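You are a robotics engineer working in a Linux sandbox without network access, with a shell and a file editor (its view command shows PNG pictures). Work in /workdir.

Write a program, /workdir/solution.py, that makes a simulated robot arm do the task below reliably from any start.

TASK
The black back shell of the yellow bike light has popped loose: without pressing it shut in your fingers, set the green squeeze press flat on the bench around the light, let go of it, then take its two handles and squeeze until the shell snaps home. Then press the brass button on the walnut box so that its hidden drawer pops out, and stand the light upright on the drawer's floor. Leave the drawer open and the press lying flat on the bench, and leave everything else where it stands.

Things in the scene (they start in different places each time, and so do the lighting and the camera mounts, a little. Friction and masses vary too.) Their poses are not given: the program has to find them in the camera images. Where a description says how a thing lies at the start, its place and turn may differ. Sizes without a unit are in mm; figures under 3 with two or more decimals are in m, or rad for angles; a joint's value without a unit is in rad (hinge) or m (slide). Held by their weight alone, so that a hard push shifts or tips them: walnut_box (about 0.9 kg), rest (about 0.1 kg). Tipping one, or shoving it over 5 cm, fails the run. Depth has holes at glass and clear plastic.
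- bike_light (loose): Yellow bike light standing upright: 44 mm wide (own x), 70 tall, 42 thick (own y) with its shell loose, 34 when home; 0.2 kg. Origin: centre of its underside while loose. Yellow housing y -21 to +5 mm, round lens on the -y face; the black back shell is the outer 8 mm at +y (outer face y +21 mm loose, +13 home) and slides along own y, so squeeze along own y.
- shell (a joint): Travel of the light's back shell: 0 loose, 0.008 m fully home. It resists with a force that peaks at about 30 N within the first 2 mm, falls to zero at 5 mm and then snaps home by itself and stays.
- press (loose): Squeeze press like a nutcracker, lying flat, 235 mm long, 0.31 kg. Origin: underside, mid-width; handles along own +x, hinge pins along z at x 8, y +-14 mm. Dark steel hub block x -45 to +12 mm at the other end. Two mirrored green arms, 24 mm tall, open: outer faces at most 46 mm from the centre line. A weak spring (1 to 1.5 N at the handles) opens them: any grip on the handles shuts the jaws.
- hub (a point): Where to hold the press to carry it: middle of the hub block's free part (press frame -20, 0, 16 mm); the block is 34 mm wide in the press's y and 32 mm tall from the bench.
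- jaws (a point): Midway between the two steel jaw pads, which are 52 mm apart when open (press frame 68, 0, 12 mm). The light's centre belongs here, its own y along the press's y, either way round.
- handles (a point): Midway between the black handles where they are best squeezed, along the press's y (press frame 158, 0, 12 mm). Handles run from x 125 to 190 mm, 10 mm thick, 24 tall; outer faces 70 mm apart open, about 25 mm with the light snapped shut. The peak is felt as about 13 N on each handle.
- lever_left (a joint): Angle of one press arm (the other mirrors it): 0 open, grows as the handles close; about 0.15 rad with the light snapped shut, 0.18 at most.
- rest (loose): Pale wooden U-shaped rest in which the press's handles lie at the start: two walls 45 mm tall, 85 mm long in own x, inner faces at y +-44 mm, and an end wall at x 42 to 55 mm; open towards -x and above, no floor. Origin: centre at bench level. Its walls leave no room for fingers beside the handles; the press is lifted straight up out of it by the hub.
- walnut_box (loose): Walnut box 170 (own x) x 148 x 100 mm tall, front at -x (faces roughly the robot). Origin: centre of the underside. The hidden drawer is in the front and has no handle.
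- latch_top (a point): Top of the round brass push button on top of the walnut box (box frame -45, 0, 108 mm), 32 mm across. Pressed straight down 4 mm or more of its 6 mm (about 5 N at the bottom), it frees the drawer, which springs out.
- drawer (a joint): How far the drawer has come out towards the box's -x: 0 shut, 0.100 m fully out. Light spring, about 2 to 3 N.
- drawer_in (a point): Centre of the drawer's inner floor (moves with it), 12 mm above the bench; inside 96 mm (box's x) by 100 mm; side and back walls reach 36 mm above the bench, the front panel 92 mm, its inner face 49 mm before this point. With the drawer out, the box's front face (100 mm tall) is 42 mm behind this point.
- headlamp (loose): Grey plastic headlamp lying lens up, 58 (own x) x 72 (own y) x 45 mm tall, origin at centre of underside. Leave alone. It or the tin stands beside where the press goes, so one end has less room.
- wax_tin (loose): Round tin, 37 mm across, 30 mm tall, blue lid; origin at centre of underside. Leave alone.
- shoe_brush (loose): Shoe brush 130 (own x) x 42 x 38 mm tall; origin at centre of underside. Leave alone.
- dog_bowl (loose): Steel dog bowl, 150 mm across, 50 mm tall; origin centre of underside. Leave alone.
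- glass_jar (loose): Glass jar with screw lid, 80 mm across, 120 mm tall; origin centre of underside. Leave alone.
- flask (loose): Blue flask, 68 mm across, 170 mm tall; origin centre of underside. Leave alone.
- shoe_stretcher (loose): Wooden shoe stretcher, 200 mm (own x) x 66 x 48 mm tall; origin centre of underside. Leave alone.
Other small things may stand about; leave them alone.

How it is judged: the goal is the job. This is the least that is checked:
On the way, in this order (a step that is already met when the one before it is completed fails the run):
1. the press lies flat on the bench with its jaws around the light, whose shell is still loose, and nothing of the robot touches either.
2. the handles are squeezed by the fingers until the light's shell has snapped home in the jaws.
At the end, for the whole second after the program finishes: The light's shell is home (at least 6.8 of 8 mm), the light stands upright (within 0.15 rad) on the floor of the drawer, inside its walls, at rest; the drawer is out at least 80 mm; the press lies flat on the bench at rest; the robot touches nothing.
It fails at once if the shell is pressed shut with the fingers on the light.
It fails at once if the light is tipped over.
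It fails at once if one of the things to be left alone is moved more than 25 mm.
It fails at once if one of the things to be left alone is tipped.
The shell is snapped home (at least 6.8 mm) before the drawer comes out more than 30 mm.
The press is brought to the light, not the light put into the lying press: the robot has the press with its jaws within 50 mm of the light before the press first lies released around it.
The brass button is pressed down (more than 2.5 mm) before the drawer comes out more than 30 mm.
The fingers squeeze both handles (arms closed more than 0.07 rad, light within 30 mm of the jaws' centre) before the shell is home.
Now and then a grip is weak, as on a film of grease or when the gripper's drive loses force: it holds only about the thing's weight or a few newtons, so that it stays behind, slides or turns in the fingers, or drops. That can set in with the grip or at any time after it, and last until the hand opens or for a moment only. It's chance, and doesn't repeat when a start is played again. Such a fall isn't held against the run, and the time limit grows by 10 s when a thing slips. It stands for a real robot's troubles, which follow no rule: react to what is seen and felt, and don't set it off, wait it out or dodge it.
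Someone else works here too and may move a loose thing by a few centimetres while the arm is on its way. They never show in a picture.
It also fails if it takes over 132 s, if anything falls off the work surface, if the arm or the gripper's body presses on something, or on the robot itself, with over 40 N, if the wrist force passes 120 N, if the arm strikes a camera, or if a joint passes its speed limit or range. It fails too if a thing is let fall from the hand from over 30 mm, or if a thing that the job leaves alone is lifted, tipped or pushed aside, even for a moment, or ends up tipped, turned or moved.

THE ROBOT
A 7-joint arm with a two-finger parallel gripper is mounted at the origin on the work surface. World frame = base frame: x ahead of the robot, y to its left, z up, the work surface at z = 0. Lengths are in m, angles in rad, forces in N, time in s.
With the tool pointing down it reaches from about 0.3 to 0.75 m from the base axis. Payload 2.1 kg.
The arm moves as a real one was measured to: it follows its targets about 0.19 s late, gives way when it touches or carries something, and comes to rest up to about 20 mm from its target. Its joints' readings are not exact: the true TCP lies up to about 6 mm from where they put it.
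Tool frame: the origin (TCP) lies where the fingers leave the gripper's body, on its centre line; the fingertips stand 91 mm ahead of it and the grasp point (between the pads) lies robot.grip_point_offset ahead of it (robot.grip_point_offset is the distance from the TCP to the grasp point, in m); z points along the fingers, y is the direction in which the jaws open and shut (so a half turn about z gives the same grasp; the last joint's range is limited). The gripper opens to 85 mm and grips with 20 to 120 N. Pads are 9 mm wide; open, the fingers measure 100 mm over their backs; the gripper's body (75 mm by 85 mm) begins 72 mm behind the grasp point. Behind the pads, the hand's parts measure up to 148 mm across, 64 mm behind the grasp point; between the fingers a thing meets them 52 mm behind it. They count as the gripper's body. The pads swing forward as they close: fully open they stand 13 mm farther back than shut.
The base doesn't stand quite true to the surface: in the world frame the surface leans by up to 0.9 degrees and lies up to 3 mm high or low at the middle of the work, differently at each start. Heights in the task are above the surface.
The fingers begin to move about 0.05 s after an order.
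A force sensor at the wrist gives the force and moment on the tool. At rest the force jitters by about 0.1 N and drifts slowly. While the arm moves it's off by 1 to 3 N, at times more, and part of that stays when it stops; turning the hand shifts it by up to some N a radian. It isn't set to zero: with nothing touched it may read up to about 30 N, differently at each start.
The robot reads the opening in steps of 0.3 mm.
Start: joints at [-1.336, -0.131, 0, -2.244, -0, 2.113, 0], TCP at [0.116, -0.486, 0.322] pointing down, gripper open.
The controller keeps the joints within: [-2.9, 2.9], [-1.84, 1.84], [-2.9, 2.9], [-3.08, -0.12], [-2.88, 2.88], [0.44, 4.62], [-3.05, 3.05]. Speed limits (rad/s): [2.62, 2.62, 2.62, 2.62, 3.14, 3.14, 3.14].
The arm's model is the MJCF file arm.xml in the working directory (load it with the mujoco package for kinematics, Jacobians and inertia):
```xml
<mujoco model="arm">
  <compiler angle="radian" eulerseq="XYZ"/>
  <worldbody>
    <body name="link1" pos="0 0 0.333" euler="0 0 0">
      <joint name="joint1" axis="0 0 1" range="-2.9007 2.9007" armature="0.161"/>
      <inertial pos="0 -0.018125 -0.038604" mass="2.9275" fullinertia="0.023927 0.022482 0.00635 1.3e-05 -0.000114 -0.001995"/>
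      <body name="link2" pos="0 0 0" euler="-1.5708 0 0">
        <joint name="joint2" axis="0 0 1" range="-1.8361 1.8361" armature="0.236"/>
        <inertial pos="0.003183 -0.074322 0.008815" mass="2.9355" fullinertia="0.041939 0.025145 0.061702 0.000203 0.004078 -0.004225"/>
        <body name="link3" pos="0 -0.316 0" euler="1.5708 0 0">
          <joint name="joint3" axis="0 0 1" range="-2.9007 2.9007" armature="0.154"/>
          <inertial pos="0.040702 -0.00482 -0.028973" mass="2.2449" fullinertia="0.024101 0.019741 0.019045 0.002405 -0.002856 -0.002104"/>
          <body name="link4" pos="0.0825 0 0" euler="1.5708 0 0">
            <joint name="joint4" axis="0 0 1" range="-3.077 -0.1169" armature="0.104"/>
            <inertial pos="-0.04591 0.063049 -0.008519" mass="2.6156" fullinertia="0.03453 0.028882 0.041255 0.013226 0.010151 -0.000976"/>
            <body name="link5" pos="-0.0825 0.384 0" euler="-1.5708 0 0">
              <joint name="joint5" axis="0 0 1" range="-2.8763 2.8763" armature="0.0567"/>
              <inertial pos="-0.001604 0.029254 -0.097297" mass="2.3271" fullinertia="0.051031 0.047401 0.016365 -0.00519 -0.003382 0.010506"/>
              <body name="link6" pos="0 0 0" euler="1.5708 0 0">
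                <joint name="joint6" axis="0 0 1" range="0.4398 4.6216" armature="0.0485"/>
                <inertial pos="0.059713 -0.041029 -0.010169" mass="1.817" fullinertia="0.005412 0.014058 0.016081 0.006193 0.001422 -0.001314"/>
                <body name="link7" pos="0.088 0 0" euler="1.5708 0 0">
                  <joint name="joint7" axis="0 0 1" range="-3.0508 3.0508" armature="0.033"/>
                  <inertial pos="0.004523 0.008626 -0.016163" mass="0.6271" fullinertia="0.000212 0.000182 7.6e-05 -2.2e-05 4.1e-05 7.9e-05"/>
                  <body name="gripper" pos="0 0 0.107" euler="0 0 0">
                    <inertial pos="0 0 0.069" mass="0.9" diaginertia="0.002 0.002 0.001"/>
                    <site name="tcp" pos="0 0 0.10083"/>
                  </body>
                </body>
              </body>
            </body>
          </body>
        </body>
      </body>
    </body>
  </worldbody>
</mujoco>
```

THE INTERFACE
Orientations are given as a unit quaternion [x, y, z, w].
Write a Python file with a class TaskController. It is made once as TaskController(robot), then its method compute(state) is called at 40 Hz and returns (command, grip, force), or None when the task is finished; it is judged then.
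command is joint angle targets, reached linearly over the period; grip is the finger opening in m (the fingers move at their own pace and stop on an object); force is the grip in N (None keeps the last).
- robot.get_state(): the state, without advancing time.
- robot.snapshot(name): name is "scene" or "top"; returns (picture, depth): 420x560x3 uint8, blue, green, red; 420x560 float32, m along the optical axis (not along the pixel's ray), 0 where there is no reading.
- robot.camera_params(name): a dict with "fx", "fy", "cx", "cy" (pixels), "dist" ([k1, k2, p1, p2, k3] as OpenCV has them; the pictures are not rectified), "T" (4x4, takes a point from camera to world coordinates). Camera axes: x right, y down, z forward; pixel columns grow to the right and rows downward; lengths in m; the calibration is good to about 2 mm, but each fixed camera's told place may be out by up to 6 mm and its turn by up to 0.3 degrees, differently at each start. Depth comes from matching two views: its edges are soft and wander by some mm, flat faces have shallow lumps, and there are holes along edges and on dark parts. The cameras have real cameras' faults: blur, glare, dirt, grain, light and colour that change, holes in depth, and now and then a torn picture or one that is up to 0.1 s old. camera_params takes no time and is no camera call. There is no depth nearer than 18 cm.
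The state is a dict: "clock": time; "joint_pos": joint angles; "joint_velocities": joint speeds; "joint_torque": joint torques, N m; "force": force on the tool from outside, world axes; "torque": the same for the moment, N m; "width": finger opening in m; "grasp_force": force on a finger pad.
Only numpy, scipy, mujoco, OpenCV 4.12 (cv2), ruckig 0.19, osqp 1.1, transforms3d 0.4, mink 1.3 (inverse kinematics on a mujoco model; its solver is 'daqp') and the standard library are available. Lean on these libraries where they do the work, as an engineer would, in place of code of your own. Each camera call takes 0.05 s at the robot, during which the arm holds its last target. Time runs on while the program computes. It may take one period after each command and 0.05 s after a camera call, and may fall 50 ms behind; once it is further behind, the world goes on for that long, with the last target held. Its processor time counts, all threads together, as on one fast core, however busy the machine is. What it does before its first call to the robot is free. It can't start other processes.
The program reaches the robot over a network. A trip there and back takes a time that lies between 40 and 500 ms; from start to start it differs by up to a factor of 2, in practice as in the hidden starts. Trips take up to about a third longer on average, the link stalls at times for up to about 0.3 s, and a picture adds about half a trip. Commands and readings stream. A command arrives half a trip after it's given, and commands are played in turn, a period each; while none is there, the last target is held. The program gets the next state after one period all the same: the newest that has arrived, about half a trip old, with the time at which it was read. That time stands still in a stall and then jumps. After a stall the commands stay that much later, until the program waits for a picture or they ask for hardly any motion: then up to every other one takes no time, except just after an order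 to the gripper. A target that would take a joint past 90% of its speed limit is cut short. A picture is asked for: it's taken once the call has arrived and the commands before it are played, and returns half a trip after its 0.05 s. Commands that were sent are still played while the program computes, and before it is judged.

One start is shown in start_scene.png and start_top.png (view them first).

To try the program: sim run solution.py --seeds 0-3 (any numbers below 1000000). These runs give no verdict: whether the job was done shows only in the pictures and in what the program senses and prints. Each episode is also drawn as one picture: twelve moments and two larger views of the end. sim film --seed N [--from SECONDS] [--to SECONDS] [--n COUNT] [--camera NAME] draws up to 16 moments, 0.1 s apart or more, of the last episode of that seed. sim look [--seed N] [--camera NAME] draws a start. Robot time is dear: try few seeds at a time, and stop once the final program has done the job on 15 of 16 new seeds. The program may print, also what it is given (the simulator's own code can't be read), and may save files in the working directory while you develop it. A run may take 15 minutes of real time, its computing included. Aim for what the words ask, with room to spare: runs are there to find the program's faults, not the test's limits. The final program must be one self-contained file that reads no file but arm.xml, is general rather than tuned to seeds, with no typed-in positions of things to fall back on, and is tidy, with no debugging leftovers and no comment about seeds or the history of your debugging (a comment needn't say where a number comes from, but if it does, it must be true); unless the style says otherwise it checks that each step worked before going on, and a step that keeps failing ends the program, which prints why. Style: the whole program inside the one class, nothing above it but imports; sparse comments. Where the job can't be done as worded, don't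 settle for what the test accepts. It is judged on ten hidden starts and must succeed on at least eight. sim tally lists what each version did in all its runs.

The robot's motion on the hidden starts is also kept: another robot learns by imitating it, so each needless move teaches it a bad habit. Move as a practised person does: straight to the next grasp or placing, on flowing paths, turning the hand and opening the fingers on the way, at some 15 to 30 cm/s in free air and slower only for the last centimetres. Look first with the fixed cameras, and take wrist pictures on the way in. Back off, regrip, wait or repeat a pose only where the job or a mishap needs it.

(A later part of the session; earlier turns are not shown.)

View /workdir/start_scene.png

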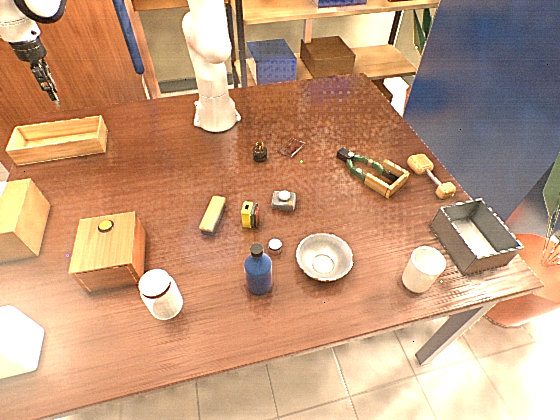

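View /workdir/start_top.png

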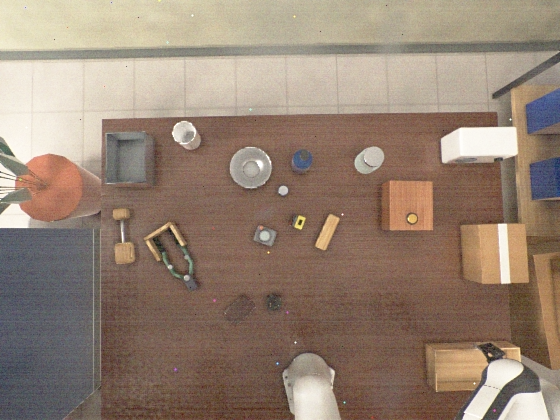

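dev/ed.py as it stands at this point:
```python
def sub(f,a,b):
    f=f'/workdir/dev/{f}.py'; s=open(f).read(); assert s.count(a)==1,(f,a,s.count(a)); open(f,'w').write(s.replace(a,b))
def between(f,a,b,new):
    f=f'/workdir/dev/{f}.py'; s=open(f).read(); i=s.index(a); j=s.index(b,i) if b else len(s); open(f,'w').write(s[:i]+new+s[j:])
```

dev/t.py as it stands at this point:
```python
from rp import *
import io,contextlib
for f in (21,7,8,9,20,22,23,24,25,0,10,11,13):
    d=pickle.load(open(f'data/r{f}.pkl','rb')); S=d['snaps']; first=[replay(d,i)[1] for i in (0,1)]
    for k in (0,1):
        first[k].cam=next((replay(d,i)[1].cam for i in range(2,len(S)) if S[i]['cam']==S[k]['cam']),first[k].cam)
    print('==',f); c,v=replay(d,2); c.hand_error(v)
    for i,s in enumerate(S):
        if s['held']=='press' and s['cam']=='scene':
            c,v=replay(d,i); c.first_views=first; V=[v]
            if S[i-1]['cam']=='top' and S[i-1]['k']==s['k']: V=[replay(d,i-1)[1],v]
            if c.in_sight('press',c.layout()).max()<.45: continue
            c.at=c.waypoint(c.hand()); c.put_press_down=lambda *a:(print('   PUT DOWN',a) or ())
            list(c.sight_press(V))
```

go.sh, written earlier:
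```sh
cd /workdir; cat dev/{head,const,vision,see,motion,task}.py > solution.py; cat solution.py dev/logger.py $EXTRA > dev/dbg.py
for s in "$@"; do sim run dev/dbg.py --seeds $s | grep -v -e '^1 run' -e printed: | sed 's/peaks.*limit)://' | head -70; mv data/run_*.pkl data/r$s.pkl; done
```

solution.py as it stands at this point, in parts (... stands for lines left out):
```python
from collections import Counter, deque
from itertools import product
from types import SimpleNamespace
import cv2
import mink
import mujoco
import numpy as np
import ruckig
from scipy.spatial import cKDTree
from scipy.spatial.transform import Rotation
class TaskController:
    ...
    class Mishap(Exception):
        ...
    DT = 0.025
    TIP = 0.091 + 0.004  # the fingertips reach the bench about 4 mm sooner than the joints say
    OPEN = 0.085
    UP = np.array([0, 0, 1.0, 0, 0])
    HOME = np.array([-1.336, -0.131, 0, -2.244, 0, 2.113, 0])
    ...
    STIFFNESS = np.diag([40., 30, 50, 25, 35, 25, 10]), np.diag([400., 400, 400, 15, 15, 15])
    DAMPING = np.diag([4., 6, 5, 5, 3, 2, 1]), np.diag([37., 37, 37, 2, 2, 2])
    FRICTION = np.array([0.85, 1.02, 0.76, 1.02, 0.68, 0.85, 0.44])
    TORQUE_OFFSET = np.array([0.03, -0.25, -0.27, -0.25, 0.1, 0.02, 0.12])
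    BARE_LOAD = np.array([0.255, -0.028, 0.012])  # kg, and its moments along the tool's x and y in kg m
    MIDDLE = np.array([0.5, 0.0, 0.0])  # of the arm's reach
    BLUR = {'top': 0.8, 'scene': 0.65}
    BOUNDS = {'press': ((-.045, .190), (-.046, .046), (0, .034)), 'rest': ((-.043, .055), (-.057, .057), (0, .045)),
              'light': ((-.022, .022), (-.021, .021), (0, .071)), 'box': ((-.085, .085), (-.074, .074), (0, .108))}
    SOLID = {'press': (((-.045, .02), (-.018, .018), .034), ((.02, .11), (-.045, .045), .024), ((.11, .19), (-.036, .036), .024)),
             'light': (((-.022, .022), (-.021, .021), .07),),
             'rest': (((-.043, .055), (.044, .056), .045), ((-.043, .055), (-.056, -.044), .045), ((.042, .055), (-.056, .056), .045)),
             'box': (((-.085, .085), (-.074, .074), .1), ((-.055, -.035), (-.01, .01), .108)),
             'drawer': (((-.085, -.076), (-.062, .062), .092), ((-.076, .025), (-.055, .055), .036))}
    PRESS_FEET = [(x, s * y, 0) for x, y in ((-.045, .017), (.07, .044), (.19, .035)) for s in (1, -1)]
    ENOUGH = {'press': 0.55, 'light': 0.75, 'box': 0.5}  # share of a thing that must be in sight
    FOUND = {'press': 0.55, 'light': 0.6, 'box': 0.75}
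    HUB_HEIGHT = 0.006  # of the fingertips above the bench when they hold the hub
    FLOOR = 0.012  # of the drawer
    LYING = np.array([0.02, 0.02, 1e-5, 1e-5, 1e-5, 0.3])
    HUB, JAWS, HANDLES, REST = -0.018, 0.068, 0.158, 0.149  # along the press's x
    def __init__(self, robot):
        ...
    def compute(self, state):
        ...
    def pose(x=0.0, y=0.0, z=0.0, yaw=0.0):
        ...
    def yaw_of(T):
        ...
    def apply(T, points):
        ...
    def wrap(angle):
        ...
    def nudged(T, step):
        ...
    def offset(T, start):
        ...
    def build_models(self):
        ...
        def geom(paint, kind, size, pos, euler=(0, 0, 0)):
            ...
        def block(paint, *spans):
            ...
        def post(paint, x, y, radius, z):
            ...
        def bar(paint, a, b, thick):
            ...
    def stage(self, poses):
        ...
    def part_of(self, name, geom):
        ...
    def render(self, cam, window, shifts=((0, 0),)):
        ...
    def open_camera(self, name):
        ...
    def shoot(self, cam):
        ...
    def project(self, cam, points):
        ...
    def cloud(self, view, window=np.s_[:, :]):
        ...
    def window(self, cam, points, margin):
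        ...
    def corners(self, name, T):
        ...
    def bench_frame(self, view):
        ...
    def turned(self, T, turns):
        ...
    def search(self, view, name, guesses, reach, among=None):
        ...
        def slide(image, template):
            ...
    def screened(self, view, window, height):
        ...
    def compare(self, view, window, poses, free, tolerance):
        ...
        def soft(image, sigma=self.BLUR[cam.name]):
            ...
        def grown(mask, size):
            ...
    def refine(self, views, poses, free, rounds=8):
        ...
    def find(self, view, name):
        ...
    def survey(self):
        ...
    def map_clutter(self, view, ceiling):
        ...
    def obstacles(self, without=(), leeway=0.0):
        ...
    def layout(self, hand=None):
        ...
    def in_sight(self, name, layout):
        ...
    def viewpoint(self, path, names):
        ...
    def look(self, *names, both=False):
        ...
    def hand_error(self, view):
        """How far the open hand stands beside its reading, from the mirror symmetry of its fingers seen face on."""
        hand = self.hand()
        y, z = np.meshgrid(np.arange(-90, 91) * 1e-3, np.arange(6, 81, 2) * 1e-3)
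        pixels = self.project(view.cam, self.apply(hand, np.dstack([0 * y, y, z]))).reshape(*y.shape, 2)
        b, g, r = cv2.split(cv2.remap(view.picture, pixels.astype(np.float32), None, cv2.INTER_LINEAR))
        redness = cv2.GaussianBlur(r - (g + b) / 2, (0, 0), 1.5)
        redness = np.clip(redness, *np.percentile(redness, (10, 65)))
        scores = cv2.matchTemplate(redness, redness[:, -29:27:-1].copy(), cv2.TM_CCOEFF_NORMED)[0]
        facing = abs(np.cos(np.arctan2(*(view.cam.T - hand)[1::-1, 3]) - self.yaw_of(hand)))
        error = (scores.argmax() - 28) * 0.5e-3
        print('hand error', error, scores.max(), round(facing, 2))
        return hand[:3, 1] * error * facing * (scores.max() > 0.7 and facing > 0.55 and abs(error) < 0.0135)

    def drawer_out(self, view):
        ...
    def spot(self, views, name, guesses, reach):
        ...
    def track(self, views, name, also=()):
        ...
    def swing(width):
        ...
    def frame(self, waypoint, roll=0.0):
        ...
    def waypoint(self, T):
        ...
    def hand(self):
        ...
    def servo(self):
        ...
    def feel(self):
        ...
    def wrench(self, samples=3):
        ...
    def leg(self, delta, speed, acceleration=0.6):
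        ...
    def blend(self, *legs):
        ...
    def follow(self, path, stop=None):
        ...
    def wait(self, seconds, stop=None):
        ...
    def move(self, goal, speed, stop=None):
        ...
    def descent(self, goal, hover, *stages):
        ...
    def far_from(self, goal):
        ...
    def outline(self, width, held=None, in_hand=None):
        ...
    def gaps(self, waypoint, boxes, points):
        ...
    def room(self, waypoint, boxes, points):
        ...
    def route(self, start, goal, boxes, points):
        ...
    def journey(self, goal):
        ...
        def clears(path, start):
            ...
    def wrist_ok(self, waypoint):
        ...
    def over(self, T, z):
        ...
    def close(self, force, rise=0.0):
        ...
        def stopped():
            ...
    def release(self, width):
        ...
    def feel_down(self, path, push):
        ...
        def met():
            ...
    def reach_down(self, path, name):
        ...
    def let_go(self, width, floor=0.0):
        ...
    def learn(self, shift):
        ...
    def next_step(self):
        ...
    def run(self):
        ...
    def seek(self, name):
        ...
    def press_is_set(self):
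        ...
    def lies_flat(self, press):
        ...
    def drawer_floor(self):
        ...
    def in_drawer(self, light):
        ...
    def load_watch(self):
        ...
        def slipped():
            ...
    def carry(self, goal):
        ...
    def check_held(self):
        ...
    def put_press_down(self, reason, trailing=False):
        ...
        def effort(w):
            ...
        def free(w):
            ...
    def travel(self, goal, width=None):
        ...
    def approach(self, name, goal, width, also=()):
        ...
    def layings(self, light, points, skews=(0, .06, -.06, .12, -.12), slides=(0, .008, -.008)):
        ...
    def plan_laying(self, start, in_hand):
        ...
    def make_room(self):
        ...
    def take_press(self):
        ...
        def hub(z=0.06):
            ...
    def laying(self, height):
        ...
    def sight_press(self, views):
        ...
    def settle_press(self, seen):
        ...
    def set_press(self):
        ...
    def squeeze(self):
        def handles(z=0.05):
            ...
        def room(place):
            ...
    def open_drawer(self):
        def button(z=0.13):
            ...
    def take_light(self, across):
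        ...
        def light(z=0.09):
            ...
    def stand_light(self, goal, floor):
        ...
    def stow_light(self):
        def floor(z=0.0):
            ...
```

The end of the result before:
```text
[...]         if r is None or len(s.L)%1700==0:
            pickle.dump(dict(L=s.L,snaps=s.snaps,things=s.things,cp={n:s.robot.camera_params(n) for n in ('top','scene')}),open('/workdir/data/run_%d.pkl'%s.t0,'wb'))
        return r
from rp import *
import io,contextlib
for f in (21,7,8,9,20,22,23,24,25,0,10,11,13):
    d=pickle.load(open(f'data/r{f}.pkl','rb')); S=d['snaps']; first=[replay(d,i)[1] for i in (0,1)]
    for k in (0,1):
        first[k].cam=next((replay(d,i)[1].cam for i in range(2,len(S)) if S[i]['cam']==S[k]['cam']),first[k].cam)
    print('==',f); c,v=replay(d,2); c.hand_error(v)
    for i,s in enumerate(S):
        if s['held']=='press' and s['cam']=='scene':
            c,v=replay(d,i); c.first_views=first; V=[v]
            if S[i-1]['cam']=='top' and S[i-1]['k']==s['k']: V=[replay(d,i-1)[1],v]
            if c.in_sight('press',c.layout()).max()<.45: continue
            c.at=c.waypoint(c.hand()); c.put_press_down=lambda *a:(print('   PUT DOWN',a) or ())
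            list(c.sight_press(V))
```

```bash
cd /workdir/dev; export OMP_NUM_THREADS=1 OPENBLAS_NUM_THREADS=1
python - <<E
from ed import *
sub('see',"np.percentile(redness, (10, 65)))","np.percentile(redness, (10, 65))).astype(np.float32)")
E
cd ..; bash dev/go.sh; python dev/t.py
```

```text
== 21
hand error 0.0 0.68677264 0.98
held 0.76 0.77 [ 0.0105  0.0051 -0.0006  0.0381 -0.0181 -0.0066] pitch -0.018
held 0.71 0.75 [ 0.0045  0.0121 -0.0005  0.0451  0.0089 -0.0441] pitch 0.021
held 0.74 0.79 [ 0.0046  0.0111 -0.0012  0.0291  0.0125 -0.0391] pitch 0.012
== 7
hand error -0.0045000000000000005 0.96204776 1.0
held 0.85 0.85 [-0.0057  0.0007 -0.0084  0.0047  0.407   0.0111] pitch 0.408
   PUT DOWN ('the press turned in the fingers', np.True_)
held 0.86 0.83 [ 0.0063  0.0056  0.0016  0.003  -0.0133  0.0027] pitch 0.009
held 0.74 0.74 [-0.0007  0.002   0.0017  0.0269  0.0066 -0.0094] pitch 0.015
== 8
hand error -0.0035 0.7484348 0.61
held 0.81 0.81 [-0.0049 -0.0018 -0.0066  0.0006  0.4301 -0.0086] pitch 0.433
   PUT DOWN ('the press turned in the fingers', np.True_)
held 0.79 0.8 [ 0.0013 -0.0015  0.0003  0.0099  0.0538  0.0175] pitch -0.266
   PUT DOWN ('the press turned in the fingers', np.False_)
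held 0.82 0.78 [ 0.0024  0.0001  0.0012  0.0115 -0.0026  0.0076] pitch -0.006
held 0.78 0.77 [ 0.0011 -0.0002  0.0009  0.0019 -0.0406 -0.0024] pitch -0.048
held 0.82 0.79 [ 0.0017  0.0001  0.0015 -0.0048 -0.0333  0.0018] pitch -0.080
== 9
hand error 0.0075 0.8178333 0.79
Traceback (most recent call last):
  File "/workdir/dev/t.py", line 14, in <module>
    list(c.sight_press(V))
    ~~~~^^^^^^^^^^^^^^^^^^
  File "<string>", line 1035, in sight_press
  File "<string>", line 894, in check_held
off.TaskController.Mishap: ('the press slipped out of the fingers', 'press')
```

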